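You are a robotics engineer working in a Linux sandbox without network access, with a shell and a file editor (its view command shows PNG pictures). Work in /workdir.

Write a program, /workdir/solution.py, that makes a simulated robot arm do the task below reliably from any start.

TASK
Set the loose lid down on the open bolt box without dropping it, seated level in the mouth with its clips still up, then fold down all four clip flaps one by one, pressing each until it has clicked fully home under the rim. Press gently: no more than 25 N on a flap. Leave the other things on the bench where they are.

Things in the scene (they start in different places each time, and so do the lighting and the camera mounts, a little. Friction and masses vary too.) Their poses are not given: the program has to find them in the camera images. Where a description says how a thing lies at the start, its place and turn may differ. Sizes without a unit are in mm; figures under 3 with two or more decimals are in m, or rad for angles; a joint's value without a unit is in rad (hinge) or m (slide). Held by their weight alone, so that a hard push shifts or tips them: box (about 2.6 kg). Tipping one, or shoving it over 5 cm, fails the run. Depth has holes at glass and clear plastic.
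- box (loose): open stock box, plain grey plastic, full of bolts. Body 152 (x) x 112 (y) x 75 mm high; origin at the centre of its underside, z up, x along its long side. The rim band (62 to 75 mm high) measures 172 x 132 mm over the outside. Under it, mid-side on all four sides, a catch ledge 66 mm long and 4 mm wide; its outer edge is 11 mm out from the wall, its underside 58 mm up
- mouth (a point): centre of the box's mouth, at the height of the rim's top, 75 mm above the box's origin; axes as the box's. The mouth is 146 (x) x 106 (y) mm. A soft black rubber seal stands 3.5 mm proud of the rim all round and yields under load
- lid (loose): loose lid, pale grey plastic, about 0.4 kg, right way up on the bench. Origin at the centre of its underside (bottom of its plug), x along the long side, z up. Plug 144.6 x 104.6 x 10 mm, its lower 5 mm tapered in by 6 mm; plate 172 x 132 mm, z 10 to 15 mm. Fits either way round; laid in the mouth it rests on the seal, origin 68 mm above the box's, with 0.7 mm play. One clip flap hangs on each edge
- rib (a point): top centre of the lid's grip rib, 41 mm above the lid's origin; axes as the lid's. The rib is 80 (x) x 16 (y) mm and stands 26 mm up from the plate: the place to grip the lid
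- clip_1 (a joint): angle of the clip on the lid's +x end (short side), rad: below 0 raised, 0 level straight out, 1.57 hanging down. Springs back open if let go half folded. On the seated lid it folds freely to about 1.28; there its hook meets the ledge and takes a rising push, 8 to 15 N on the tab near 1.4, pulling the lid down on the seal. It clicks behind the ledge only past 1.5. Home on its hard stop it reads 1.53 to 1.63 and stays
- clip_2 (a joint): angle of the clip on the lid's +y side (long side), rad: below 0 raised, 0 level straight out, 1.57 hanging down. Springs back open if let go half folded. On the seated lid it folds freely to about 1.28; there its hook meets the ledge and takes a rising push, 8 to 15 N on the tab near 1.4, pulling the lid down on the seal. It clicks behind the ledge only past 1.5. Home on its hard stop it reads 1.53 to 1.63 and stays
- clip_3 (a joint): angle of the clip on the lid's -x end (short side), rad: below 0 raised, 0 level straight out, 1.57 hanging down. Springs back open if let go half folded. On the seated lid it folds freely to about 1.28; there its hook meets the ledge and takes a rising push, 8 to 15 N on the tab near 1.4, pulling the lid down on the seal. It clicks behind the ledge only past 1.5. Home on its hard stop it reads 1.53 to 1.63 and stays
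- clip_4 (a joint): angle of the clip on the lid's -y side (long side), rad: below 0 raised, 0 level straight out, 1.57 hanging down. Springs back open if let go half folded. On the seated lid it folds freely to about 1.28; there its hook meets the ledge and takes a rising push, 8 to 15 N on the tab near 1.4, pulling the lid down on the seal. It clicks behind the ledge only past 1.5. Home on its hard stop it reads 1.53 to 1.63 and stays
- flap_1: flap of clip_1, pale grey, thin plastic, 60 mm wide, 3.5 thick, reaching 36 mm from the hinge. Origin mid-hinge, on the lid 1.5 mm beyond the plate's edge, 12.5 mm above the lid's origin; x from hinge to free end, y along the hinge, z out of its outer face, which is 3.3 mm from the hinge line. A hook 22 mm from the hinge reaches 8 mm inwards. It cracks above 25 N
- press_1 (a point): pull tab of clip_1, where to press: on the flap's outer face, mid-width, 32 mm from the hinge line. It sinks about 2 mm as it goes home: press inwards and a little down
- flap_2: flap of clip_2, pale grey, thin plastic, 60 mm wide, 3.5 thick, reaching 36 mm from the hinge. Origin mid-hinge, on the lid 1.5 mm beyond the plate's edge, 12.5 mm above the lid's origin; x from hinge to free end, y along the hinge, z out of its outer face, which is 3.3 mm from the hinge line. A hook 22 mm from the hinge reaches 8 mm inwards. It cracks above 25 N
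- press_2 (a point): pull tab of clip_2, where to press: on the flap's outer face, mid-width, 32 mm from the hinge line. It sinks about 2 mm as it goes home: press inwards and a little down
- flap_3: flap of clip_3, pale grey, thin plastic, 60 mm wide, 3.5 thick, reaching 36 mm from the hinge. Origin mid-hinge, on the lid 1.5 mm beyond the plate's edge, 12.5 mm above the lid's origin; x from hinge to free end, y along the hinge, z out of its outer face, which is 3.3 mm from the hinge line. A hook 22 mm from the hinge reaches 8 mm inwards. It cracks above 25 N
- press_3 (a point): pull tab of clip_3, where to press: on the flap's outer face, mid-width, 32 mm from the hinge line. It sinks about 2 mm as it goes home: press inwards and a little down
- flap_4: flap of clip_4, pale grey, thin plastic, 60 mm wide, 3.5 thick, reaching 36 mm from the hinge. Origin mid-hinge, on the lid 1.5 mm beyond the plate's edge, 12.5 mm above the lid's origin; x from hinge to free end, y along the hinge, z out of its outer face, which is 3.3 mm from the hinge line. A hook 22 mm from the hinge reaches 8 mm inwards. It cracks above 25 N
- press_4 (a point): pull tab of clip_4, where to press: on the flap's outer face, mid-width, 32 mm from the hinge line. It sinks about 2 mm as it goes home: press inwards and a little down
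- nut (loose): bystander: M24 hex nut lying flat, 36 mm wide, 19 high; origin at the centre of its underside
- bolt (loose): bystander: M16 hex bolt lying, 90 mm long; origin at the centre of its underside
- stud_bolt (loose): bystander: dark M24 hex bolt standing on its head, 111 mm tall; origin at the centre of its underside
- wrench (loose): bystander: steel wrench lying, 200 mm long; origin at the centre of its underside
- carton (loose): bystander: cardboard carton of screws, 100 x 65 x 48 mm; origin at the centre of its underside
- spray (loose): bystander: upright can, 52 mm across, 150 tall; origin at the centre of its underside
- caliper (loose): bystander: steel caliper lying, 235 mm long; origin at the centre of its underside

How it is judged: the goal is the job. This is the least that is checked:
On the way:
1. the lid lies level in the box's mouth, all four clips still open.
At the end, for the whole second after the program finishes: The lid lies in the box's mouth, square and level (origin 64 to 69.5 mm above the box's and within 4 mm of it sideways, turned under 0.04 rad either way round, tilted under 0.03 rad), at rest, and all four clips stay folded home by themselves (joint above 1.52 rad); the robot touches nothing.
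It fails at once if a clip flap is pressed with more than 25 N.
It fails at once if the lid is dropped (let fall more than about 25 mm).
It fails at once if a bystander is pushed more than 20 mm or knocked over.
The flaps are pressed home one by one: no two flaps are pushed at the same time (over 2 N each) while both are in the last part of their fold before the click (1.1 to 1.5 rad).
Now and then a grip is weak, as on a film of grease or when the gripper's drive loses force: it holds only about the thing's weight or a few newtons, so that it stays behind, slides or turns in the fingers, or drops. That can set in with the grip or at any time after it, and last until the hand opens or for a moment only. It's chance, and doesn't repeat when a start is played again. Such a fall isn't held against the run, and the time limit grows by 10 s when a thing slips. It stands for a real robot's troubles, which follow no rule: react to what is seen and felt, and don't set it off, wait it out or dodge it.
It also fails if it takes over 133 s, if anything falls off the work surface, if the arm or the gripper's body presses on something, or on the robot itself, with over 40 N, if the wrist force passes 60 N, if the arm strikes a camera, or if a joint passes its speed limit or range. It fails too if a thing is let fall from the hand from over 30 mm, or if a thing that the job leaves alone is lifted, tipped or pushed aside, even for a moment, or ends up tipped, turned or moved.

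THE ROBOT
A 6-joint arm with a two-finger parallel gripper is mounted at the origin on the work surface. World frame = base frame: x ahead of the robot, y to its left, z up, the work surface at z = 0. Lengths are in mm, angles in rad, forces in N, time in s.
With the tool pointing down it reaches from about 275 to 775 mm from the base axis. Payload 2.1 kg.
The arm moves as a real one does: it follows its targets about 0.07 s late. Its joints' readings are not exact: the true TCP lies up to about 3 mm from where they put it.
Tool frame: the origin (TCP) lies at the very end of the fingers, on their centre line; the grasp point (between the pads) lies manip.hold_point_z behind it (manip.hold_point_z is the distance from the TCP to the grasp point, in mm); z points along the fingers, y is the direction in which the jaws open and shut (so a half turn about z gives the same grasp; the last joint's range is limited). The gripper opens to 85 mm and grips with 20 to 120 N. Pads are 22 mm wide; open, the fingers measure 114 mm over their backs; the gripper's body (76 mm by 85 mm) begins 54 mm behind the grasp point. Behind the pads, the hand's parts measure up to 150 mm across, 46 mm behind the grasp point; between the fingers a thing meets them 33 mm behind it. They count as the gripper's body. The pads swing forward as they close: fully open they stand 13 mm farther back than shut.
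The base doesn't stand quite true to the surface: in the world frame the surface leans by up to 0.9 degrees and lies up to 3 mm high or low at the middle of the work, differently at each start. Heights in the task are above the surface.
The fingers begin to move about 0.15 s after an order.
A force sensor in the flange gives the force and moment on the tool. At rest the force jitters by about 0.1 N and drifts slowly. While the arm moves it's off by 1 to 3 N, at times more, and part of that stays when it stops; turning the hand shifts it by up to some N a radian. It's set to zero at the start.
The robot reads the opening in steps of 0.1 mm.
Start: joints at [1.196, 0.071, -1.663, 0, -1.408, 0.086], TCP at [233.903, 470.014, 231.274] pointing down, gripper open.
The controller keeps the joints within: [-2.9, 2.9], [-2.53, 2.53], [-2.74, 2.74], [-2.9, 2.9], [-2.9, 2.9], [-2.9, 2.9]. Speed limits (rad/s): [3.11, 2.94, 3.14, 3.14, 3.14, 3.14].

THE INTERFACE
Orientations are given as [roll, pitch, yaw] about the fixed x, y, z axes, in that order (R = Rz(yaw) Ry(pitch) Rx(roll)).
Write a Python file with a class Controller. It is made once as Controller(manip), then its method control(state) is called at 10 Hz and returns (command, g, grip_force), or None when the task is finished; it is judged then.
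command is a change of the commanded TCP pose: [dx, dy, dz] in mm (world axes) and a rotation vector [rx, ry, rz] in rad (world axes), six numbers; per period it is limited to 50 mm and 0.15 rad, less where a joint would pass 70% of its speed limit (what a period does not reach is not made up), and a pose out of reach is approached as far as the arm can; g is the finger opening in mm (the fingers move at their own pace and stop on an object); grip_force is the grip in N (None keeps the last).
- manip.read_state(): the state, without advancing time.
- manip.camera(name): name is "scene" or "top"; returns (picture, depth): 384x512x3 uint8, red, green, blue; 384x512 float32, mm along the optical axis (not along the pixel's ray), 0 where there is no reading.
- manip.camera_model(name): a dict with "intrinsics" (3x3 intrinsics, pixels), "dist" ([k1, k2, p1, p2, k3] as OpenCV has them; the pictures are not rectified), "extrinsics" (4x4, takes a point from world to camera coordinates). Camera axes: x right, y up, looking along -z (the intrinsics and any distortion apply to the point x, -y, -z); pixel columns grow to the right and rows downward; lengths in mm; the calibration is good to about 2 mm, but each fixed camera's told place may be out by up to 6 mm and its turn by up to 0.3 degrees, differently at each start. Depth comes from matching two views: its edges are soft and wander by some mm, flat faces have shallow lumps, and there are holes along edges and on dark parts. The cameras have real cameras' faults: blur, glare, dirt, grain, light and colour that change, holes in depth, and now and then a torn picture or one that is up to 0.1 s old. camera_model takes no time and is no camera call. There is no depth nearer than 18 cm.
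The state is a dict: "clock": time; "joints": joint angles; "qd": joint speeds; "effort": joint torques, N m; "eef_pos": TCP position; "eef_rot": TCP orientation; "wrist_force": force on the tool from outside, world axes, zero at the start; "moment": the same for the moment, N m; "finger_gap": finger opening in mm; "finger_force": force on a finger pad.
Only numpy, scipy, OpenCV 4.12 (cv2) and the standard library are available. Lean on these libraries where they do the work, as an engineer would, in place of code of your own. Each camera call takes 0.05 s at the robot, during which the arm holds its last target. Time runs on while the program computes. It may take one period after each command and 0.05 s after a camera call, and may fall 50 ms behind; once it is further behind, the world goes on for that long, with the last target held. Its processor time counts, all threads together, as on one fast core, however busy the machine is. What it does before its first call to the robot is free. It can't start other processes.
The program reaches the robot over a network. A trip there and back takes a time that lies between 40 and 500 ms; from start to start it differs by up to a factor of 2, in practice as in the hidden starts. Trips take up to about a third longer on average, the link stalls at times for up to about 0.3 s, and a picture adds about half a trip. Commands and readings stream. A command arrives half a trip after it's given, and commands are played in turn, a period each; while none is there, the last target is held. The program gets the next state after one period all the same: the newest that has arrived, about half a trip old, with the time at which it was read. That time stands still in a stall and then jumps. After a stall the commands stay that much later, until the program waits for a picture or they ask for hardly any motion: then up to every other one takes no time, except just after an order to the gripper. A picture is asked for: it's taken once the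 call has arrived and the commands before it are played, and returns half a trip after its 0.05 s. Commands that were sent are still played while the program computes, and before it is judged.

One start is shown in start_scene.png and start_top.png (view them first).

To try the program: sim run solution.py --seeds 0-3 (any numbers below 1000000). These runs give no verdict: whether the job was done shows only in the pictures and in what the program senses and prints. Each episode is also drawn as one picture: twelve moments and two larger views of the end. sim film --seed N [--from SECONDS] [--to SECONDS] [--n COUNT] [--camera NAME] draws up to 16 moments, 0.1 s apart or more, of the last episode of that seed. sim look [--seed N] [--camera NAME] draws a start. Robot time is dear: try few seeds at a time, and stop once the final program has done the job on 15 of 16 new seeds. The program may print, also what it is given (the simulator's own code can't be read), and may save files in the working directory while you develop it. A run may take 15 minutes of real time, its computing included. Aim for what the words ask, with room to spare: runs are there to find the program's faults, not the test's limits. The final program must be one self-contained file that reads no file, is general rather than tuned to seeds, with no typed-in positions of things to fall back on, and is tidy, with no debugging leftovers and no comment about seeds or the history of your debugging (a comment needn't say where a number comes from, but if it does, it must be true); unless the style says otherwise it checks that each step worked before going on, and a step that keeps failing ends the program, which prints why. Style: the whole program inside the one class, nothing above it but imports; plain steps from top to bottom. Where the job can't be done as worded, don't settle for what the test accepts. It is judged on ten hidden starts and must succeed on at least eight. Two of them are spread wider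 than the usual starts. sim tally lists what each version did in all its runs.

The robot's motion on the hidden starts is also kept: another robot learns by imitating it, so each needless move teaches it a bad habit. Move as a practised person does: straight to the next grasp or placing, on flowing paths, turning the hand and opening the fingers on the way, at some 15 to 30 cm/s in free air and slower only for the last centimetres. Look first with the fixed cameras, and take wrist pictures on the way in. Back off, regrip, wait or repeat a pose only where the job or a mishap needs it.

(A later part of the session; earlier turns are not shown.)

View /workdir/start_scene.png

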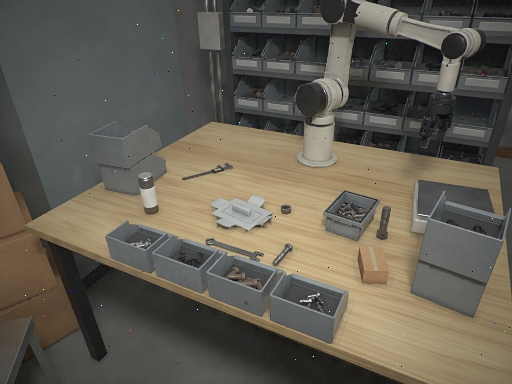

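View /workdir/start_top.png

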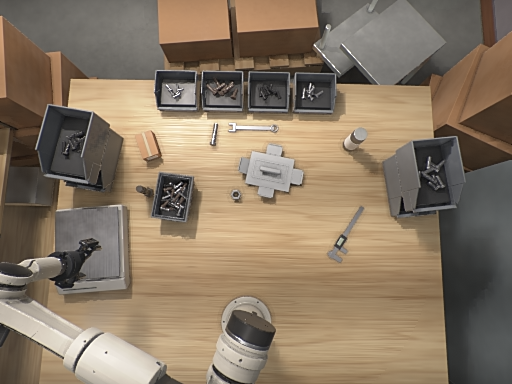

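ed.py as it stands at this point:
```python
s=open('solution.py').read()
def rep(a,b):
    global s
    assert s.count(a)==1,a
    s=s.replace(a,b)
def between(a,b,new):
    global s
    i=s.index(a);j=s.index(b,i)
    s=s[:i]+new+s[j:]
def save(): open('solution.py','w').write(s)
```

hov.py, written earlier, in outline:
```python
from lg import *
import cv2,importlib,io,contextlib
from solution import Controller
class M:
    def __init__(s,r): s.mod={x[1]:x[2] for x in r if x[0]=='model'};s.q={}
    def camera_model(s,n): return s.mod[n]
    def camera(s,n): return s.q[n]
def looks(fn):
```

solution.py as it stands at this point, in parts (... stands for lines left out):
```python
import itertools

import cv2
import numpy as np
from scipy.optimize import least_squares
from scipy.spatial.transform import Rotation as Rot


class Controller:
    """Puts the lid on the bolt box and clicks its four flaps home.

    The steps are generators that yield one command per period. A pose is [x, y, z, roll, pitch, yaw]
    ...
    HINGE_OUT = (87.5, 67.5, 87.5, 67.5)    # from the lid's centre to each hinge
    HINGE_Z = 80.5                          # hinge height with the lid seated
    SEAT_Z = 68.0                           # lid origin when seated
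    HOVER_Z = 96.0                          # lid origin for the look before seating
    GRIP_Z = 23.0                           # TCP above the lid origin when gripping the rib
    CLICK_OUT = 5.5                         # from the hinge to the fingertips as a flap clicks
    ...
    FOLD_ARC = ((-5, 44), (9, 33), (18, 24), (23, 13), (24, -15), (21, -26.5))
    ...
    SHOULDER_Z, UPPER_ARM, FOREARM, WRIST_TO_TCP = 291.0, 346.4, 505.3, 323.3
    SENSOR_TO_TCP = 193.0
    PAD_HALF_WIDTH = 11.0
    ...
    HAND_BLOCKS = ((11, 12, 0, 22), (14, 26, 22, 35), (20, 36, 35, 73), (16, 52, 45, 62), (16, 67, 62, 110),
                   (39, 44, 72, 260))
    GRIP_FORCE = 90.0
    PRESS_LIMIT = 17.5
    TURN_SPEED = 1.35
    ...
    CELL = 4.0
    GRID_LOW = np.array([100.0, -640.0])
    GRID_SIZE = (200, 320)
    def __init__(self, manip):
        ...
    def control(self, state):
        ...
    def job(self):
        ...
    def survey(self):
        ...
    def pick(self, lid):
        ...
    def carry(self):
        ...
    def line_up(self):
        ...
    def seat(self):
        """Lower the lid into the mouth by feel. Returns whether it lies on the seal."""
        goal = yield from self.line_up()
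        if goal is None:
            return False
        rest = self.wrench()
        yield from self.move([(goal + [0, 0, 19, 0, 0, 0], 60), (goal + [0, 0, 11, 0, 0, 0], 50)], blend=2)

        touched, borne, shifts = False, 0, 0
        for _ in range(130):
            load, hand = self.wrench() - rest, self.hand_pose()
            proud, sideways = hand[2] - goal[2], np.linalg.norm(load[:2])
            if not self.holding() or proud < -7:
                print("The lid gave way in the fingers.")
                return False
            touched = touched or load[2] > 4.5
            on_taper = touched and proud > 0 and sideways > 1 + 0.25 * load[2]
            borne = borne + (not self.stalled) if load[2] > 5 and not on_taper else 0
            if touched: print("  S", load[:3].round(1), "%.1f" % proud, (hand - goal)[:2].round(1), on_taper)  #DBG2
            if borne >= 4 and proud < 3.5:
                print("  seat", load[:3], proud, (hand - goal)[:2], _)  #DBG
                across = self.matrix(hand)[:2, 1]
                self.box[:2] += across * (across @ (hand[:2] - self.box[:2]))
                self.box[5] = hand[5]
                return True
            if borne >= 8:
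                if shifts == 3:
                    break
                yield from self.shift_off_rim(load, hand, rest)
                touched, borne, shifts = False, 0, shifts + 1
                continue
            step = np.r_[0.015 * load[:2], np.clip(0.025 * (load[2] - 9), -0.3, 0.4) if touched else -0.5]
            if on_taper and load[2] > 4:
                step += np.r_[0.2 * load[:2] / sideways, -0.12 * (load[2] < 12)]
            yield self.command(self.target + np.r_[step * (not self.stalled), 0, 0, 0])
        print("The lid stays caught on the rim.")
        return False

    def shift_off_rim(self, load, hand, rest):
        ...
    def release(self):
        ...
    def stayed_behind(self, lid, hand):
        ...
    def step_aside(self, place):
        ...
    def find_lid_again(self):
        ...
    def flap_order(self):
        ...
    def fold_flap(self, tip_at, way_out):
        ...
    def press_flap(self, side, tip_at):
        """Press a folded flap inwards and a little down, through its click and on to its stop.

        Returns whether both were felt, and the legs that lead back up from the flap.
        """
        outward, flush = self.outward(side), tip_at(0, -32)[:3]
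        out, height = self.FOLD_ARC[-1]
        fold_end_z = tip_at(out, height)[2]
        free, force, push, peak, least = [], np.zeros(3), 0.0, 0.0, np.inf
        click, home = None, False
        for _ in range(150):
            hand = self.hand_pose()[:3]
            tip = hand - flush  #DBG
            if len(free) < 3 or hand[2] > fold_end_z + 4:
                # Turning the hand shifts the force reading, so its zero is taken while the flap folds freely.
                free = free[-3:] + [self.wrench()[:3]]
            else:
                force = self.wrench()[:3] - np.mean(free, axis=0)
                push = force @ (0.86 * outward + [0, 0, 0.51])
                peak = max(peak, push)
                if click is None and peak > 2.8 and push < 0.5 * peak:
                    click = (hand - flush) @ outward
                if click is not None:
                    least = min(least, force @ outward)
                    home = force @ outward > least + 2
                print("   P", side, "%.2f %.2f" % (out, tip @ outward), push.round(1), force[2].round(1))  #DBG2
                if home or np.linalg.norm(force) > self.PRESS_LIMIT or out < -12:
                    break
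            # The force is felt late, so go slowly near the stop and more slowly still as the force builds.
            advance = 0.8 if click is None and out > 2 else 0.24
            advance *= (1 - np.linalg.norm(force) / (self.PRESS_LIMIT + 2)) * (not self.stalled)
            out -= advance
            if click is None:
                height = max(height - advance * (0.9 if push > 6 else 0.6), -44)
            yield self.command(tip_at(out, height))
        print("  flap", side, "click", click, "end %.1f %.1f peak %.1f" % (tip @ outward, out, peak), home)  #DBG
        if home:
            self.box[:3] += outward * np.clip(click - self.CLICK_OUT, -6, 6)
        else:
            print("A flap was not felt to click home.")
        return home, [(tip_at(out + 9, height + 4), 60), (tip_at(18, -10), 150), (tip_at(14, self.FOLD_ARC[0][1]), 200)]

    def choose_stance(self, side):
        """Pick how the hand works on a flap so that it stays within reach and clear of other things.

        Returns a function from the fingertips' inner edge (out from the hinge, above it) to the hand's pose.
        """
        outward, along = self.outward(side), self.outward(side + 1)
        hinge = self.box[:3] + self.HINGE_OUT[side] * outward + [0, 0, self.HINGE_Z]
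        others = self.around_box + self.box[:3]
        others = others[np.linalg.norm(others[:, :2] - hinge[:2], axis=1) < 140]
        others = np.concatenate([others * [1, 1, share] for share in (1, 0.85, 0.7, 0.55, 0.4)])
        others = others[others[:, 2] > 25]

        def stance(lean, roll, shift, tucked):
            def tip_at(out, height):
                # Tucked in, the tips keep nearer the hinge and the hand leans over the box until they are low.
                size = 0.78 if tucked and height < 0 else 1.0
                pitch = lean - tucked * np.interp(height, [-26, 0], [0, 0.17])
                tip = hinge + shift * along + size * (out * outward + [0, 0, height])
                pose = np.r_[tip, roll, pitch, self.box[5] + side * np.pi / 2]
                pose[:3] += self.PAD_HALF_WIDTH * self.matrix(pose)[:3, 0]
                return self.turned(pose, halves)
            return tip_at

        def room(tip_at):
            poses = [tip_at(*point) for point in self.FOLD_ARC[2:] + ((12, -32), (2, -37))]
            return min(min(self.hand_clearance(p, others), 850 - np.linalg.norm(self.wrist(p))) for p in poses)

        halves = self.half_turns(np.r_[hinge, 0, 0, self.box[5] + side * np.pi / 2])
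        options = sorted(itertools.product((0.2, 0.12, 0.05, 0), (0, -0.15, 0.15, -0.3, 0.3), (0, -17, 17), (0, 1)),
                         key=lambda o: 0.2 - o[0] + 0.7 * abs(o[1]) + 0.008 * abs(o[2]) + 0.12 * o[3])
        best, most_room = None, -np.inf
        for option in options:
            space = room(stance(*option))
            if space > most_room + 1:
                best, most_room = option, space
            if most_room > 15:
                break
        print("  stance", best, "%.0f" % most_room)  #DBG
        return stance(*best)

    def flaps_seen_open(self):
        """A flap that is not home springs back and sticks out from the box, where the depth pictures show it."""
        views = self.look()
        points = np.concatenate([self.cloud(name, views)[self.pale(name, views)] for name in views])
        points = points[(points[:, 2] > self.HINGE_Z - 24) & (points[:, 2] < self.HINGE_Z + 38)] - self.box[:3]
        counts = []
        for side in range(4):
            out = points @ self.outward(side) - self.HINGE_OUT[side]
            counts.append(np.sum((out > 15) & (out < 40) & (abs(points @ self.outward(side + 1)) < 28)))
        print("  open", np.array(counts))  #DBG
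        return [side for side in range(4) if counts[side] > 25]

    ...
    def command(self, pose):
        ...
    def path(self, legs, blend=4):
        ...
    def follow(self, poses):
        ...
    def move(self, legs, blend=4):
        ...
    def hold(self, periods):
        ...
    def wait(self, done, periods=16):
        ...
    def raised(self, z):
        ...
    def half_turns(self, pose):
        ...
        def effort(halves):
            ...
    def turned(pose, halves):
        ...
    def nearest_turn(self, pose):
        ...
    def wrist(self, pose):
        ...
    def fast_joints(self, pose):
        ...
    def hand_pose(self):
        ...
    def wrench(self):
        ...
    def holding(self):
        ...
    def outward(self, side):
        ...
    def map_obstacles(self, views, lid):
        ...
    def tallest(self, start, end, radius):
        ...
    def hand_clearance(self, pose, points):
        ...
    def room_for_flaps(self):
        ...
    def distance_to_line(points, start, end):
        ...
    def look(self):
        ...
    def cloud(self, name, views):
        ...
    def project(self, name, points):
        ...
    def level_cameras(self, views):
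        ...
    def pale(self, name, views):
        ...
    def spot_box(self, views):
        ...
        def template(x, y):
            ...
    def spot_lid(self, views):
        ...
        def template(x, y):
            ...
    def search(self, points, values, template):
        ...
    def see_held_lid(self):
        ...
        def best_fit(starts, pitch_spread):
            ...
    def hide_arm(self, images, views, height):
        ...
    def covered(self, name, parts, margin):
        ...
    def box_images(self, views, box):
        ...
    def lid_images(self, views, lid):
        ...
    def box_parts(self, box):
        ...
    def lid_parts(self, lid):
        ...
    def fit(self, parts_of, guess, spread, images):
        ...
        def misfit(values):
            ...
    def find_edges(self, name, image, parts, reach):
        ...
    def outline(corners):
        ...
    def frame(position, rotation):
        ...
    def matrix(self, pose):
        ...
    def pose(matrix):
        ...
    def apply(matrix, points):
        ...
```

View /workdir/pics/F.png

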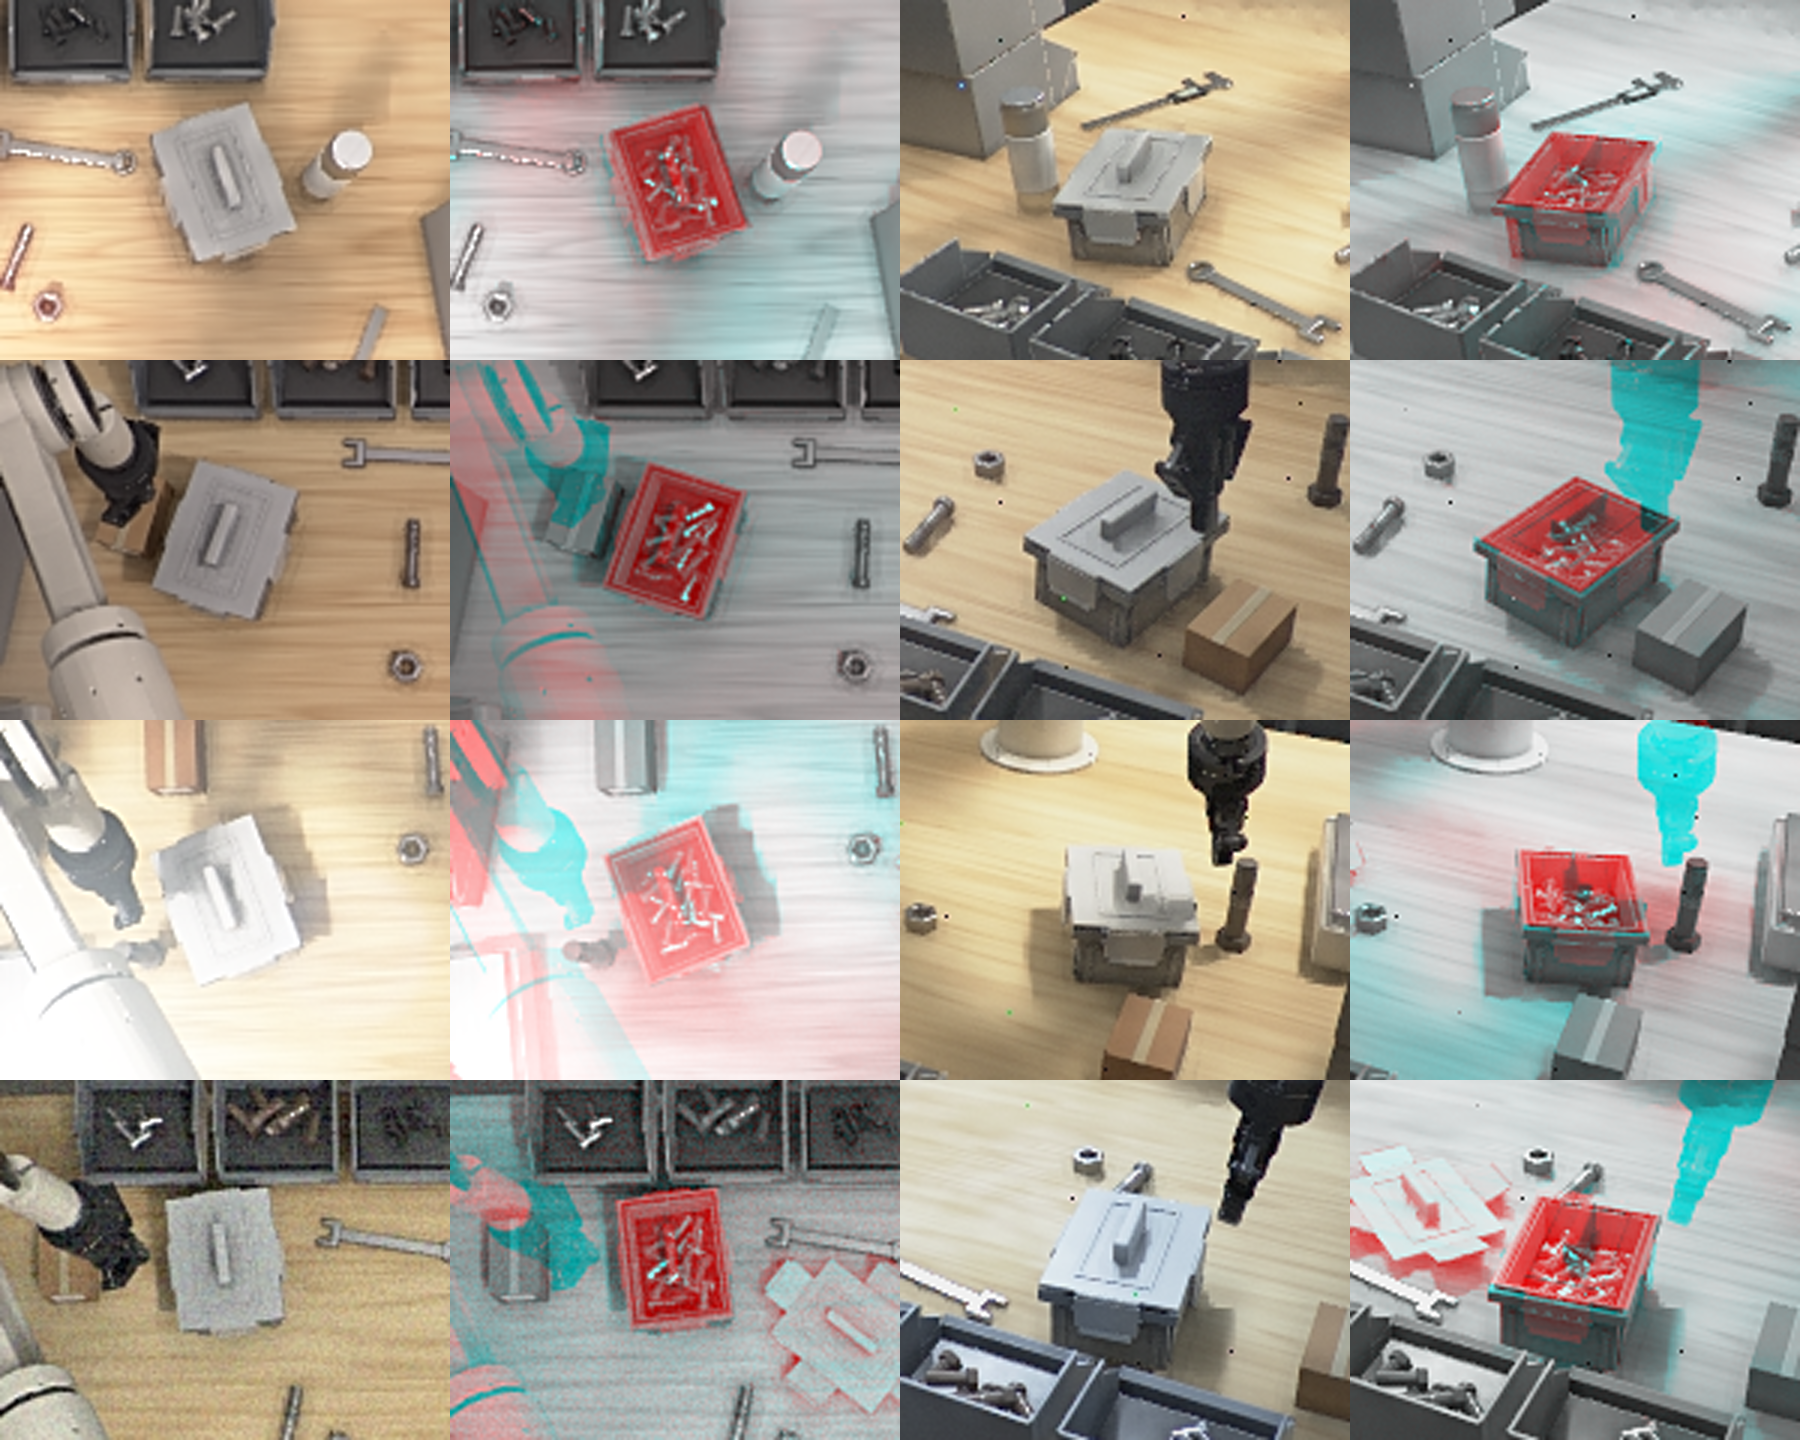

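```bash
cd /workdir; python3 - <<'E'
from ed import *
rep("""                self.box[:2] += across * (across @ (hand[:2] - self.box[:2]))
""","""                self.felt_centre = self.box[:3] + across * (across @ (hand - self.box)[:3])
""")
rep("across = self.matrix(hand)[:2, 1]\n","# The grip now tells, better than the cameras, where the box is across the rib.\n                across = np.r_[self.matrix(hand)[:2, 1], 0]\n")
rep("proud < 3.5:","proud < 4.8:")
rep("""            self.box[:3] += outward * np.clip(click - self.CLICK_OUT, -6, 6)
        else:
            print("A flap was not felt to click home.")
""","""            self.felt_centre += outward * np.clip(click - self.CLICK_OUT, -6, 6)
        else:
            print("A flap was not felt to click home.")
            shoved = outward * min((hand - flush) @ outward, 0)
            self.felt_centre += shoved
            self.box[:3] += shoved
""")
rep("hinge = self.box[:3] + self.HINGE_OUT[side]","hinge = self.felt_centre + self.HINGE_OUT[side]")
rep("others = self.around_box + self.box[:3]","others = self.around_box + self.felt_centre")
rep("""        counts = []
""","""        neighbours = KDTree(self.around_box[self.around_box[:, 2] > 60, :2])
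        points = points[neighbours.query(points[:, :2], distance_upper_bound=12)[0] > 12]
        counts = []
""")
rep("(out > 15) & (out < 40)","(out > 14) & (out < 36)")
rep("from scipy.spatial.transform","from scipy.spatial import KDTree\nfrom scipy.spatial.transform")
rep("counts[side] > 25","counts[side] > 22")
save()
from hov import *
for fn in sorted(glob.glob('logs/*'),key=os.path.getmtime)[1:]:
    r=read(fn);S=[x for x in r if x[0]=='st']
    if len(S)<50 or not S[50][3].any():continue
    with contextlib.redirect_stdout(io.StringIO()) as f:
        for c,last,m in looks(fn):
            if 120<last[3][2]<130 and last[4]==0:c.flaps_seen_open()
    print(fn,[l for l in f.getvalue().split('\n') if 'open' in l])
E
cp solution.py src.py; grep -v '#DBG' src.py > solution.py; cat solution.py
```

```text
logs/00274f25.pkl ['  open [0 4 0 3]']
logs/004185e4.pkl ['  open [0 0 7 0]']
logs/001e9d05.pkl ['  open [0 0 0 4]']
logs/002954eb.pkl ['  open [0 1 0 1]']
logs/001166a4.pkl ['  open [0 0 0 4]']
logs/004d6eb0.pkl ['  open [0 0 0 2]']
logs/001862fa.pkl ['  open [0 0 5 0]']
logs/005a8fa6.pkl ['  open [0 2 0 0]']
logs/0042cf58.pkl ['  open [0 0 6 0]']
logs/00187a6c.pkl ['  open [0 0 0 1]']
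logs/001c8093.pkl ['  open [0 0 1 5]']
logs/00358be9.pkl ['  open [0 2 1 5]']
logs/00393b4d.pkl ['  open [ 0  4  0 66]']
logs/0023da70.pkl ['  open [ 0  0 76  3]']
logs/0016e0c0.pkl ['  open [ 0  0 58  0]']
logs/000b8f91.pkl ['  open [ 0  0  1 65]', '  open [0 0 2 5]']
logs/001218ec.pkl ['  open [0 0 6 0]']
logs/003123ae.pkl ['  open [ 0  0 11  0]']
logs/003c2f0b.pkl ['  open [0 0 0 4]']
logs/001ed6f1.pkl ['  open [0 0 3 0]']
import itertools

import cv2
import numpy as np
from scipy.optimize import least_squares
from scipy.spatial import KDTree
from scipy.spatial.transform import Rotation as Rot


class Controller:
    """Puts the lid on the bolt box and clicks its four flaps home.

    The steps are generators that yield one command per period. A pose is [x, y, z, roll, pitch, yaw]
    in the bench frame: the world frame, leant so that the work surface is z = 0. For the hand, zero
    angles mean fingers straight down. The lid's pose is followed by its four flap angles.
    """

    # Lid and box
    HINGE_OUT = (87.5, 67.5, 87.5, 67.5)    # from the lid's centre to each hinge
    HINGE_Z = 80.5                          # hinge height with the lid seated
    SEAT_Z = 68.0                           # lid origin when seated
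    HOVER_Z = 96.0                          # lid origin for the look before seating
    GRIP_Z = 23.0                           # TCP above the lid origin when gripping the rib
    CLICK_OUT = 5.5                         # from the hinge to the fingertips as a flap clicks

    # The fingertips' way while a flap folds freely, as (out from the hinge, above it). It starts along
    # the circle of a raised flap's free end, so that friction cannot jam the flap.
    FOLD_ARC = ((-5, 44), (9, 33), (18, 24), (23, 13), (24, -15), (21, -26.5))

    # Robot
    SHOULDER_Z, UPPER_ARM, FOREARM, WRIST_TO_TCP = 291.0, 346.4, 505.3, 323.3
    SENSOR_TO_TCP = 193.0
    PAD_HALF_WIDTH = 11.0
    # The hand with its fingers shut, as blocks of (half x, half y, from, to) up from the TCP
    HAND_BLOCKS = ((11, 12, 0, 22), (14, 26, 22, 35), (20, 36, 35, 73), (16, 52, 45, 62), (16, 67, 62, 110),
                   (39, 44, 72, 260))
    GRIP_FORCE = 90.0
    PRESS_LIMIT = 17.5
    TURN_SPEED = 1.35

    # Plan-view grid for the coarse search
    CELL = 4.0
    GRID_LOW = np.array([100.0, -640.0])
    GRID_SIZE = (200, 320)

    def __init__(self, manip):
        self.manip = manip
        self.cameras = {}
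        pixels = np.mgrid[:384, :512][::-1].reshape(2, -1).T.astype(float)
        for name in ("top", "scene"):
            model = manip.camera_model(name)
            rays = cv2.undistortPoints(pixels[:, None], model["intrinsics"], model["dist"])[:, 0]
            self.cameras[name] = dict(
                K=model["intrinsics"], dist=model["dist"], rays=np.c_[rays, np.ones(len(rays))],
                told=np.linalg.inv(model["extrinsics"]) @ np.diag([1.0, -1, -1, 1]))
        self.state = None
        self.opening = 85.0
        self.steps = self.job()

    def control(self, state):
        self.stalled = self.state is not None and state["clock"] <= self.state["clock"]
        self.state = state
        try:
            return next(self.steps, None)
        except RuntimeError as reason:
            print("Stopped:", reason)
            return None

    # ------------------------------------------------------------------ the job

    def job(self):
        lid = self.survey()
        self.sent = self.frame(self.state["eef_pos"], Rot.from_euler("xyz", self.state["eef_rot"]))
        self.target = self.hand_pose()

        for _ in range(4):
            seated = (yield from self.pick(lid)) and (yield from self.carry()) and (yield from self.seat())
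            let_go_at = self.hand_pose()
            yield from self.release()
            if seated:
                break
            if not self.stayed_behind(lid, let_go_at):
                yield from self.step_aside(let_go_at)
                lid = yield from self.find_lid_again()
        else:
            raise RuntimeError("the lid could not be seated in four tries")

        to_close, tries = self.flap_order(), np.zeros(4)
        way_out = [(self.raised(self.HINGE_Z + self.FOLD_ARC[0][1]), 150)]
        while to_close:
            side = to_close.pop(0)
            tries[side] += 1
            if tries[side] > 3:
                raise RuntimeError("a flap did not stay home in three presses")
            tip_at = self.choose_stance(side)
            yield from self.fold_flap(tip_at, way_out)
            home, way_out = yield from self.press_flap(side, tip_at)
            if home and to_close:
                continue
            yield from self.move(way_out)
            way_out = []
            if not home:
                yield from self.step_aside(self.box)
            to_close = [s for s in self.flaps_seen_open() if s not in to_close] + to_close
        print("Done: the lid is seated and its four flaps are home.")

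    def survey(self):
        """Find the bench, the box, the lid and what stands around them. Returns the lid's pose."""
        for _ in range(4):
            views = self.look()
            self.level_cameras(views)
            box, lid = self.spot_box(views), self.spot_lid(views)
            lid[2:5] = 0
            boxes, box_matches = zip(*(self.fit(self.box_parts, box, [10, 10, 0, 0, 0, 0.1], {name: image})
                                       for name, image in self.box_images(views, box).items()))
            lids, lid_matches = zip(*(self.fit(self.lid_parts, lid, [10, 10, 0, 0, 0] + [0.1] * 5, {name: image})
                                      for name, image in self.lid_images(views, lid).items()))
            agreed = (abs(boxes[0] - boxes[1])[[0, 1, 5]] < [28, 28, 0.05]).all()
            if agreed and min(*box_matches, lid_matches[0]) > 0.5:
                break
        else:
            raise RuntimeError("the cameras do not show a box and a lid")

        # Each camera's told place is a little out: move both so that they see the box at their mean.
        self.box = np.mean(boxes, axis=0)
        for camera, seen_box, seen_lid in zip(self.cameras.values(), boxes, lids):
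            camera["pose"] = self.matrix(self.box) @ np.linalg.inv(self.matrix(seen_box)) @ camera["pose"]
            seen_lid[:2] += self.box[:2] - seen_box[:2]
        both_see_lid = lid_matches[1] > 0.7 and np.linalg.norm((lids[0] - lids[1])[:2]) < 10
        lid = np.mean(lids, axis=0) if both_see_lid else lids[0]
        self.map_obstacles(views, lid)
        return lid

    def pick(self, lid):
        """Grip the lid's rib. Returns whether it is between the pads."""
        grasp = self.nearest_turn(np.r_[self.apply(self.matrix(lid), [0, 0, self.GRIP_Z]), lid[3:6]])
        up = self.matrix(lid)[:3, 2]
        near = grasp + np.r_[28 * up, 0, 0, 0]
        above = grasp + np.r_[70 * up, 0, 0, 0]
        above[2] = max(above[2], self.tallest(self.target, above, 85) + 30)
        self.opening = 44.0
        poses = self.path([(above, 280), (near, 200), (grasp, 80)])
        yield from self.follow(poses[:-2])
        self.opening = 0.0
        yield from self.follow(poses[-2:])
        yield from self.wait(lambda: self.state["finger_gap"] < 20 and self.state["finger_force"] > 20)
        gripped = self.holding() and self.state["finger_gap"] < 20
        if not gripped:
            print("The fingers missed the rib.")
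        return gripped

    def carry(self):
        """Carry the lid to just above the mouth. Returns whether it is still in the hand."""
        hover = self.nearest_turn(self.box + [0, 0, self.HOVER_Z + self.GRIP_Z, 0, 0, 0])
        hover[:3] += self.room_for_flaps()
        height = max(hover[2] + 10, self.target[2] + 40, self.tallest(self.target, hover, 142) + self.GRIP_Z + 25)
        lift = self.raised(height)
        legs = [(lift, 180), (np.r_[hover[:2], height, hover[3:]], 250), (hover, 100)]
        from_box = (self.target - self.box)[:2]
        if self.target[2] < 50 and np.linalg.norm(from_box) < 185:
            # A lid that has fallen against the box may reach under its rim.
            lift[:2] += 18 * from_box / np.linalg.norm(from_box)
            legs.insert(0, (lift - [0, 0, height - self.target[2] - 28, 0, 0, 0], 80))
        for pose in self.path(legs):
            yield self.command(pose)
            if not self.holding():
                print("The lid slipped out of the hand.")
                return False
        yield from self.hold(2)
        return True

    def line_up(self):
        """See how the lid hangs over the mouth. Returns the hand's pose that would seat it, or None."""
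        for _ in range(3):
            held, match = self.see_held_lid()
            yield from self.hold(1)
            if not self.holding():
                print("The lid slipped out of the hand.")
                return None
            if match > 0.55:
                break
        else:
            print("The lid in the hand could not be made out, so it is set down as it is.")
            held = self.target - [0, 0, self.GRIP_Z, 0, 0, 0]
        mouth = self.nearest_turn(self.box + [0, 0, self.SEAT_Z, 0, 0, 0])
        goal = self.pose(self.matrix(mouth) @ np.linalg.inv(self.matrix(held)) @ self.matrix(self.target))
        goal[5] = self.target[5] + mouth[5] - held[5]
        return goal

    def seat(self):
        """Lower the lid into the mouth by feel. Returns whether it lies on the seal."""
        goal = yield from self.line_up()
        if goal is None:
            return False
        rest = self.wrench()
        yield from self.move([(goal + [0, 0, 19, 0, 0, 0], 60), (goal + [0, 0, 11, 0, 0, 0], 50)], blend=2)

        touched, borne, shifts = False, 0, 0
        for _ in range(130):
            load, hand = self.wrench() - rest, self.hand_pose()
            proud, sideways = hand[2] - goal[2], np.linalg.norm(load[:2])
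            if not self.holding() or proud < -7:
                print("The lid gave way in the fingers.")
                return False
            touched = touched or load[2] > 4.5
            on_taper = touched and proud > 0 and sideways > 1 + 0.25 * load[2]
            borne = borne + (not self.stalled) if load[2] > 5 and not on_taper else 0
            if borne >= 4 and proud < 4.8:
                # The grip now tells, better than the cameras, where the box is across the rib.
                across = np.r_[self.matrix(hand)[:2, 1], 0]
                self.felt_centre = self.box[:3] + across * (across @ (hand - self.box)[:3])
                self.box[5] = hand[5]
                return True
            if borne >= 8:
                if shifts == 3:
                    break
                yield from self.shift_off_rim(load, hand, rest)
                touched, borne, shifts = False, 0, shifts + 1
                continue
            step = np.r_[0.015 * load[:2], np.clip(0.025 * (load[2] - 9), -0.3, 0.4) if touched else -0.5]
            if on_taper and load[2] > 4:
                step += np.r_[0.2 * load[:2] / sideways, -0.12 * (load[2] < 12)]
            yield self.command(self.target + np.r_[step * (not self.stalled), 0, 0, 0])
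        print("The lid stays caught on the rim.")
        return False

    def shift_off_rim(self, load, hand, rest):
        """The plug stands on the rim: ease it up and away from the edge that bears it."""
        lever = np.array([0, 0, -(self.SENSOR_TO_TCP + self.GRIP_Z)])
        moment = 1000 * load[3:] - np.cross(lever, load[:3])
        away = np.array([moment[1], -moment[0]]) / np.linalg.norm(moment[:2])
        eased = self.raised(hand[2] + 2)
        yield from self.move([(eased, 20), (eased + np.r_[3 * away, 0, 0, 0, 0], 20)], blend=1)
        yield from self.wait(lambda: self.wrench()[2] - rest[2] < 3)

    def release(self):
        self.opening = 34.0
        yield from self.wait(lambda: self.state["finger_gap"] > 22)
        if self.state["finger_gap"] < 22:
            raise RuntimeError("the fingers did not open")

    def stayed_behind(self, lid, hand):
        """Whether the fingers slid off the rib just as they began to lift the lid from the bench."""
        return lid[2] == 0 and np.linalg.norm(hand[:2] - lid[:2]) < 5 and 10 < hand[2] - self.GRIP_Z < 45

    def step_aside(self, place):
        """Swing the arm out of the cameras' view of a place."""
        bearing = np.arctan2(place[1], place[0])
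        bearing -= np.copysign(0.7, bearing)
        aside = self.nearest_turn(np.r_[400 * np.cos(bearing), 400 * np.sin(bearing), 210, 0, 0, self.target[5]])
        yield from self.move([(self.raised(max(self.target[2], 170)), 200), (aside, 280)])

    def find_lid_again(self):
        """Find the lid however it has come to lie, and the box if it has shifted."""
        for _ in range(4):
            yield from self.hold(1)
            views = self.look()
            lid = self.spot_lid(views)
            images = self.hide_arm(self.lid_images(views, lid), views, 170)
            lid, match = self.fit(self.lid_parts, lid, [10, 10, 4, 0.04, 0.04] + [0.1] * 5, images)
            if match > 0.5:
                break
        else:
            raise RuntimeError("the lid cannot be found again")
        if self.matrix(lid)[2, 2] < 0.6:
            raise RuntimeError("the lid stands too steeply to be gripped by its rib")
        if lid[2] < 6 and max(abs(lid[3:5])) < 0.04:
            lid[2:5] = 0

        images = self.hide_arm(self.box_images(views, self.box), views, 170)
        for name, image in images.items():
            image[self.covered(name, self.lid_parts(lid), 1)] = np.nan
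        box, match = self.fit(self.box_parts, self.box, [3, 3, 0, 0, 0, 0.02], images)
        if match > 0.6:
            self.box = box
        return lid

    def flap_order(self):
        """Round the box, starting at the end nearer the robot, which the hand already faces."""
        return [0, 1, 2, 3] if self.outward(0)[:2] @ self.box[:2] < 0 else [2, 3, 0, 1]

    def fold_flap(self, tip_at, way_out):
        """Leave the last place, shutting the fingers on the way, and fold a flap nearly down to the ledge."""
        arc = [tip_at(*point) for point in self.FOLD_ARC]
        legs = way_out + [(arc[0], 200)] + [(pose, 90) for pose in arc[1:-1]] + [(arc[-1], 45)]
        for pose in self.path(legs, blend=3)[:-1]:
            if pose[2] > arc[0][2] - 10:
                self.opening = 0.0
            yield self.command(pose)

    def press_flap(self, side, tip_at):
        """Press a folded flap inwards and a little down, through its click and on to its stop.

        Returns whether both were felt, and the legs that lead back up from the flap.
< truncated lines 315-503 >
...p.linalg.inv(self.matrix(pose)), points).T
        gaps = np.array([[abs(x) - half_x, abs(y) - half_y, np.maximum(low - z, z - high)]
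                         for half_x, half_y, low, high in self.HAND_BLOCKS])
        return (np.linalg.norm(np.maximum(gaps, 0), axis=1) + np.minimum(gaps.max(axis=1), 0)).min(initial=100)

    def room_for_flaps(self):
        """A small shift that keeps the hovering lid's flaps off anything tall beside the box."""
        tall = self.around_box[self.around_box[:, 2] > self.HOVER_Z]
        shift = np.zeros(3)
        for side in range(4):
            out = tall[abs(tall @ self.outward(side + 1)) < 45] @ self.outward(side) - self.HINGE_OUT[side]
            shift -= self.outward(side) * np.clip(52 - out[out > 0].min(initial=52), 0, 15)
        return shift

    @staticmethod
    def distance_to_line(points, start, end):
        offsets, line = points[:, :2] - start[:2], end[:2] - start[:2]
        share = np.clip(offsets @ line / (line @ line + 1e-6), 0, 1)
        return np.linalg.norm(offsets - share[:, None] * line, axis=1)

    # ------------------------------------------------------------------ seeing

    def look(self):
        """Both cameras. Warmth (red over blue) tells wood from grey plastic whatever the shadows."""
        views = {}
        for name in self.cameras:
            picture, depth = self.manip.camera(name)
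            red, green, blue = cv2.split(picture.astype(np.float32) + 8)
            views[name] = dict(warmth=np.log(red / blue), light=np.log(green), depth=depth)
        return views

    def cloud(self, name, views):
        """A point for each pixel; those without depth are put far below the bench."""
        camera, depth = self.cameras[name], views[name]["depth"].ravel()
        points = self.apply(camera["pose"], camera["rays"] * depth[:, None])
        points[depth <= 0] = -1e4
        return points

    def project(self, name, points):
        camera = self.cameras[name]
        local = self.apply(np.linalg.inv(camera["pose"]), points.reshape(-1, 3))
        pixels = cv2.projectPoints(local, np.zeros(3), np.zeros(3), camera["K"], camera["dist"])[0]
        return pixels.reshape(*points.shape[:-1], 2)

    def level_cameras(self, views):
        """Set the bench frame from the surface both cameras see, and refer each camera to that surface."""
        middle = np.array([550.0, 0, 0])
        planes = []
        for name, camera in self.cameras.items():
            camera["pose"] = camera["told"]
            points = self.cloud(name, views)[::5] - middle
            points = points[(abs(points + [80, 0, 0]) < [320, 450, 30]).all(axis=1)]
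            terms, near = np.c_[points[:, :2], np.ones(len(points))], slice(None)
            for band in (15, 10, 7, 7, 7):
                plane = np.linalg.lstsq(terms[near], points[near, 2], rcond=None)[0]
                near = abs(terms @ plane - points[:, 2]) < band
            planes.append(plane)
        *leans, lean = [Rot.from_rotvec([p[1], -p[0], 0]) for p in planes + [np.mean(planes, axis=0)]]
        self.bench = self.frame(middle - lean.apply(middle), lean)
        for camera, plane, own in zip(self.cameras.values(), planes, leans):
            told = camera["told"]
            place = self.apply(np.linalg.inv(self.bench), told[:3, 3])
            place[2] = own.inv().apply(told[:3, 3] - middle - [0, 0, plane[2]])[2]
            camera["pose"] = self.frame(place, own.inv() * Rot.from_matrix(told[:3, :3]))

    def pale(self, name, views):
        """Pixels that are greyer than the wood and not much darker."""
        wood = abs(self.cloud(name, views)[:, 2]) < 5
        warmth, light = views[name]["warmth"].ravel(), views[name]["light"].ravel()
        return (warmth < 0.55 * np.median(warmth[wood])) & (light > np.median(light[wood]) - 0.45)

    def spot_box(self, views):
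        """Rough pose of the box: a ring at the rim's height with lower ground inside and out."""
        def template(x, y):
            out = np.maximum(x - 86, y - 66)
            return (out < 0) & (out > -12), (out > 6) & (out < 26) | (out < -26)
        points = self.cloud("top", views)
        x, y, yaw = self.search(points, points[:, 2] > 58, template)
        return np.array([x, y, 0, 0, 0, yaw])

    def spot_lid(self, views):
        """Rough pose of the lid: a pale, raised plate with four flaps."""
        def template(x, y):
            out = np.minimum.reduce([np.maximum(x - a, y - b) for a, b in ((86, 66), (120, 30), (30, 100))])
            return (out < 0) & (out > -25), (out > 3) & (out < 22)
        points, pale = self.cloud("top", views), self.pale("top", views)
        x, y, yaw = self.search(points, 0.75 * pale + 0.25 * (points[:, 2] > 7), template)
        plate = Rot.from_euler("z", -yaw).apply(points[pale] - [x, y, 0])
        plate = plate[(abs(plate[:, :2]) < [72, 52]).all(axis=1) & (abs(plate[:, :2]) > [48, 16]).any(axis=1)]
        slope_x, slope_y, z = np.linalg.lstsq(np.c_[plate[:, :2], np.ones(len(plate))], plate[:, 2], rcond=None)[0]
        lid = np.array([x, y, z, np.arctan(slope_y), -np.arctan(slope_x), yaw] + [-0.35] * 4)
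        lid[:3] = self.apply(self.matrix(lid), [0, 0, -15])
        return lid

    def search(self, points, values, template):
        """Best place and yaw within reach for a template in the plan view of the points' values."""
        cells = np.floor((points[:, :2] - self.GRID_LOW) / self.CELL).astype(int)
        keep = ((cells >= 0) & (cells < self.GRID_SIZE)).all(axis=1) & (points[:, 2] > -30)
        index = np.ravel_multi_index(cells[keep].T, self.GRID_SIZE)
        total, count = (cv2.GaussianBlur(np.bincount(index, weights, np.prod(self.GRID_SIZE))
                                         .reshape(self.GRID_SIZE).astype(np.float32), (5, 5), 0.6)
                        for weights in (values[keep], None))
        plan = total / (count + 1e-3)
        places = self.GRID_LOW + self.CELL * (np.indices(self.GRID_SIZE).transpose(1, 2, 0) + 0.5)
        in_reach = (abs(np.linalg.norm(places, axis=2) - 525) < 250).astype(np.uint8)
        x, y = np.mgrid[-36:37, -36:37] * self.CELL
        results = []
        for yaw in np.arange(-np.pi / 2, np.pi / 2, np.pi / 30):
            c, s = np.cos(yaw), np.sin(yaw)
            wanted, unwanted = template(abs(c * x + s * y), abs(c * y - s * x))
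            scores = cv2.filter2D(plan, -1, wanted / wanted.sum() - unwanted / unwanted.sum())
            _, score, _, (column, row) = cv2.minMaxLoc(scores, in_reach)
            results.append((score, *places[row, column], yaw))
        return max(results)[1:]

    def see_held_lid(self):
        """Pose of the lid in the hand, and its match. It may have slid or pitched between the pads."""
        views = self.look()
        expected = self.target - [0, 0, self.GRIP_Z, 0, 0, 0]
        images = self.hide_arm(self.lid_images(views, expected), views, expected[2] + 55)

        def best_fit(starts, pitch_spread):
            return max((self.fit(self.lid_parts, np.r_[expected + [0, 0, -sag, 0, pitch, 0], [flaps] * 4],
                                 [8, 8, 3, 0, pitch_spread, 0.01] + [0.15] * 4, images)
                        for sag, pitch, flaps in starts), key=lambda result: result[1])

        level = best_fit([(0, 0, -0.5), (0, 0, -0.1)], 0)
        if level[1] > 0.82:
            return level
        slipped = best_fit([(9, 0, -0.3), (4, 0.15, -0.3), (4, -0.15, -0.3)], 0.05)
        return slipped if slipped[1] > level[1] + 0.1 else level

    def hide_arm(self, images, views, height):
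        """Blank out the hand and whatever is above a height."""
        hand = [list(itertools.product((-x, x), (-y, y), (low, high))) for x, y, low, high in self.HAND_BLOCKS]
        hand = self.apply(self.matrix(self.target), hand)
        for name, image in images.items():
            high = (self.cloud(name, views)[:, 2] > height).reshape(image.shape).astype(np.uint8)
            image[(cv2.dilate(high, np.ones((5, 5))) > 0) | self.covered(name, hand, 1)] = np.nan
        return images

    def covered(self, name, parts, margin):
        """Mask of the pixels within a margin of the parts."""
        mask = np.zeros((384, 512), np.uint8)
        for corners in self.project(name, parts):
            cv2.fillConvexPoly(mask, cv2.convexHull(corners.round().astype(np.int32)), 1)
        return cv2.dilate(mask, np.ones((2 * margin + 1,) * 2)) > 0

    def box_images(self, views, box):
        """Images that rise by about 1 from the box to the wood around it, whatever the glare."""
        parts, images = self.box_parts(box), {}
        for name, view in views.items():
            image = 3 * view["warmth"] + view["light"]
            around = self.covered(name, parts, 8) & ~self.covered(name, parts, 3)
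            contrast = np.median(image[around]) - np.median(image[self.covered(name, parts, 0)])
            images[name] = image / max(contrast, 0.2)
        return images

    def lid_images(self, views, lid):
        """Images that are low on the lid and high on whatever is warmer or darker."""
        plate = np.array(list(itertools.product((-70, -50, 0, 50, 70), (-50, -35, 35, 50), [15])))
        spots, images = self.apply(self.matrix(lid), plate), {}
        for name, view in views.items():
            column, row = np.clip(self.project(name, spots).round().astype(int), 0, [511, 383]).T
            warmer = view["warmth"] - np.median(view["warmth"][row, column])
            darker = np.percentile(view["light"][row, column], 65) - view["light"]
            images[name] = np.minimum(np.maximum(warmer / 0.4, darker / 0.9), 1.3).astype(np.float32)
        return images

    def box_parts(self, box):
        """Corners of the rim band and of the body."""
        rim = itertools.product((-86, 86), (-66, 66), (62, 75))
        body = itertools.product((-76, 76), (-56, 56), (0, 62))
        return self.apply(self.matrix(box), [list(rim), list(body)])

    def lid_parts(self, lid):
        """Corners of the parts that look pale: the top of the plate, and the flaps with their pull tabs."""
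        parts = [list(itertools.product((-86, 86), (-66, 66), (13, 15)))]
        flap = np.array(list(itertools.product((-2, 41), (-30, 30), (1, 3.3))))
        turns = Rot.from_euler("yz", np.c_[np.clip(lid[6:], -1.3, 0.3), np.arange(4) * np.pi / 2]).as_matrix()
        for out, turn in zip(self.HINGE_OUT, turns):
            parts.append(flap @ turn.T + [out * turn[1, 1], -out * turn[0, 1], 12.5])
        return self.apply(self.matrix(lid), parts)

    def fit(self, parts_of, guess, spread, images):
        """Fit a model's outline to the edges in the images; a spread of 0 fixes that parameter.

        Returns the pose and the share of the visible outline that lies on an edge.
        """
        pose, spread = np.array(guess, float), np.array(spread, float)
        free = spread > 0

        def misfit(values):
            pose[free] = values
            parts = parts_of(pose)
            terms = [0.4 * (pose - guess)[free] / spread[free]]
            for name, (weights, normals, seen, _) in edges.items():
                gaps = (weights @ self.project(name, parts).reshape(-1, 2) * normals).sum(axis=1) - seen
                blur = np.clip(gaps, -1, 1).sum() / (len(gaps) + 10)    # blur shifts a whole outline in or out
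                terms.append(gaps - blur)
            return np.concatenate(terms)

        for reach in (4.0, 2.5, 1.5, 1.5):
            edges = {name: self.find_edges(name, image, parts_of(pose), reach) for name, image in images.items()}
            pose[free] = least_squares(misfit, pose[free], x_scale=spread[free], loss="cauchy",
                                       f_scale=0.25 * reach, max_nfev=5).x
        on_edge = np.concatenate([edge[3] for edge in edges.values()])
        return pose, on_edge.sum() / max(len(on_edge), 40)

    def find_edges(self, name, image, parts, reach):
        """Where the image rises across the parts' outline, within `reach` pixels. NaN hides a sample."""
        corners = self.project(name, parts).astype(np.float32)
        weights, normals = self.outline(corners)
        samples = weights @ corners.reshape(-1, 2)
        steps = np.arange(-reach - 0.75, reach + 0.76, 0.25)
        across = samples[:, None] + steps[:, None] * normals[:, None]
        along = normals[:, None, ::-1] * [1, -1]
        profile = np.mean([cv2.remap(image, (across + s * along).astype(np.float32), None, cv2.INTER_LINEAR)
                           for s in (-0.7, 0, 0.7)], axis=0)
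        visible = np.isfinite(profile).all(axis=1)
        rise, steps = np.nan_to_num(profile[:, 6:] - profile[:, :-6]), steps[3:-3]
        peak = np.argmax(rise * (1 - 0.4 * (steps / reach) ** 2), axis=1)
        strength = rise[np.arange(len(rise)), peak]
        crest = np.maximum(rise - 0.6 * strength[:, None], 0) * (abs(steps - steps[peak, None]) < 1.1) + 1e-9
        offset = crest @ steps / crest.sum(axis=1)
        good = visible & (strength > 0.15)
        seen = (samples * normals).sum(axis=1) + offset
        blur = np.clip(offset[good], -1, 1).sum() / (good.sum() + 10)
        return weights[good], normals[good], seen[good], (good & (abs(offset - blur) < 0.9))[visible]

    @staticmethod
    def outline(corners):
        """Samples on the joint outline of convex parts, as weights on their corners, and outward normals."""
        hulls = [cv2.convexHull(part) for part in corners]
        weights, normals = [], []
        for k, part in enumerate(corners):
            ring = cv2.convexHull(part, returnPoints=False)[:, 0]
            for i, j in zip(ring, np.roll(ring, -1)):
                edge = part[j] - part[i]
                length = np.linalg.norm(edge)
                for share in np.arange(1.5, length - 1.4, 1.5) / length:
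                    normal = np.array([edge[1], -edge[0]]) / length
                    probe = (part[i] + share * edge + normal).tolist()
                    if all(cv2.pointPolygonTest(hull, probe, True) < -1 for hull in hulls[:k] + hulls[k + 1:]):
                        weight = np.zeros(corners.shape[:2])
                        weight[k, [i, j]] = 1 - share, share
                        weights.append(weight.ravel())
                        normals.append(normal)
        return np.array(weights), np.array(normals)

    # ------------------------------------------------------------------ frames

    @staticmethod
    def frame(position, rotation):
        matrix = np.eye(4)
        matrix[:3, :3], matrix[:3, 3] = rotation.as_matrix(), position
        return matrix

    def matrix(self, pose):
        return self.frame(pose[:3], Rot.from_euler("xyz", pose[3:6]))

    @staticmethod
    def pose(matrix):
        return np.r_[matrix[:3, 3], Rot.from_matrix(matrix[:3, :3]).as_euler("xyz")]

    @staticmethod
    def apply(matrix, points):
        return np.asarray(points) @ matrix[:3, :3].T + matrix[:3, 3]
```

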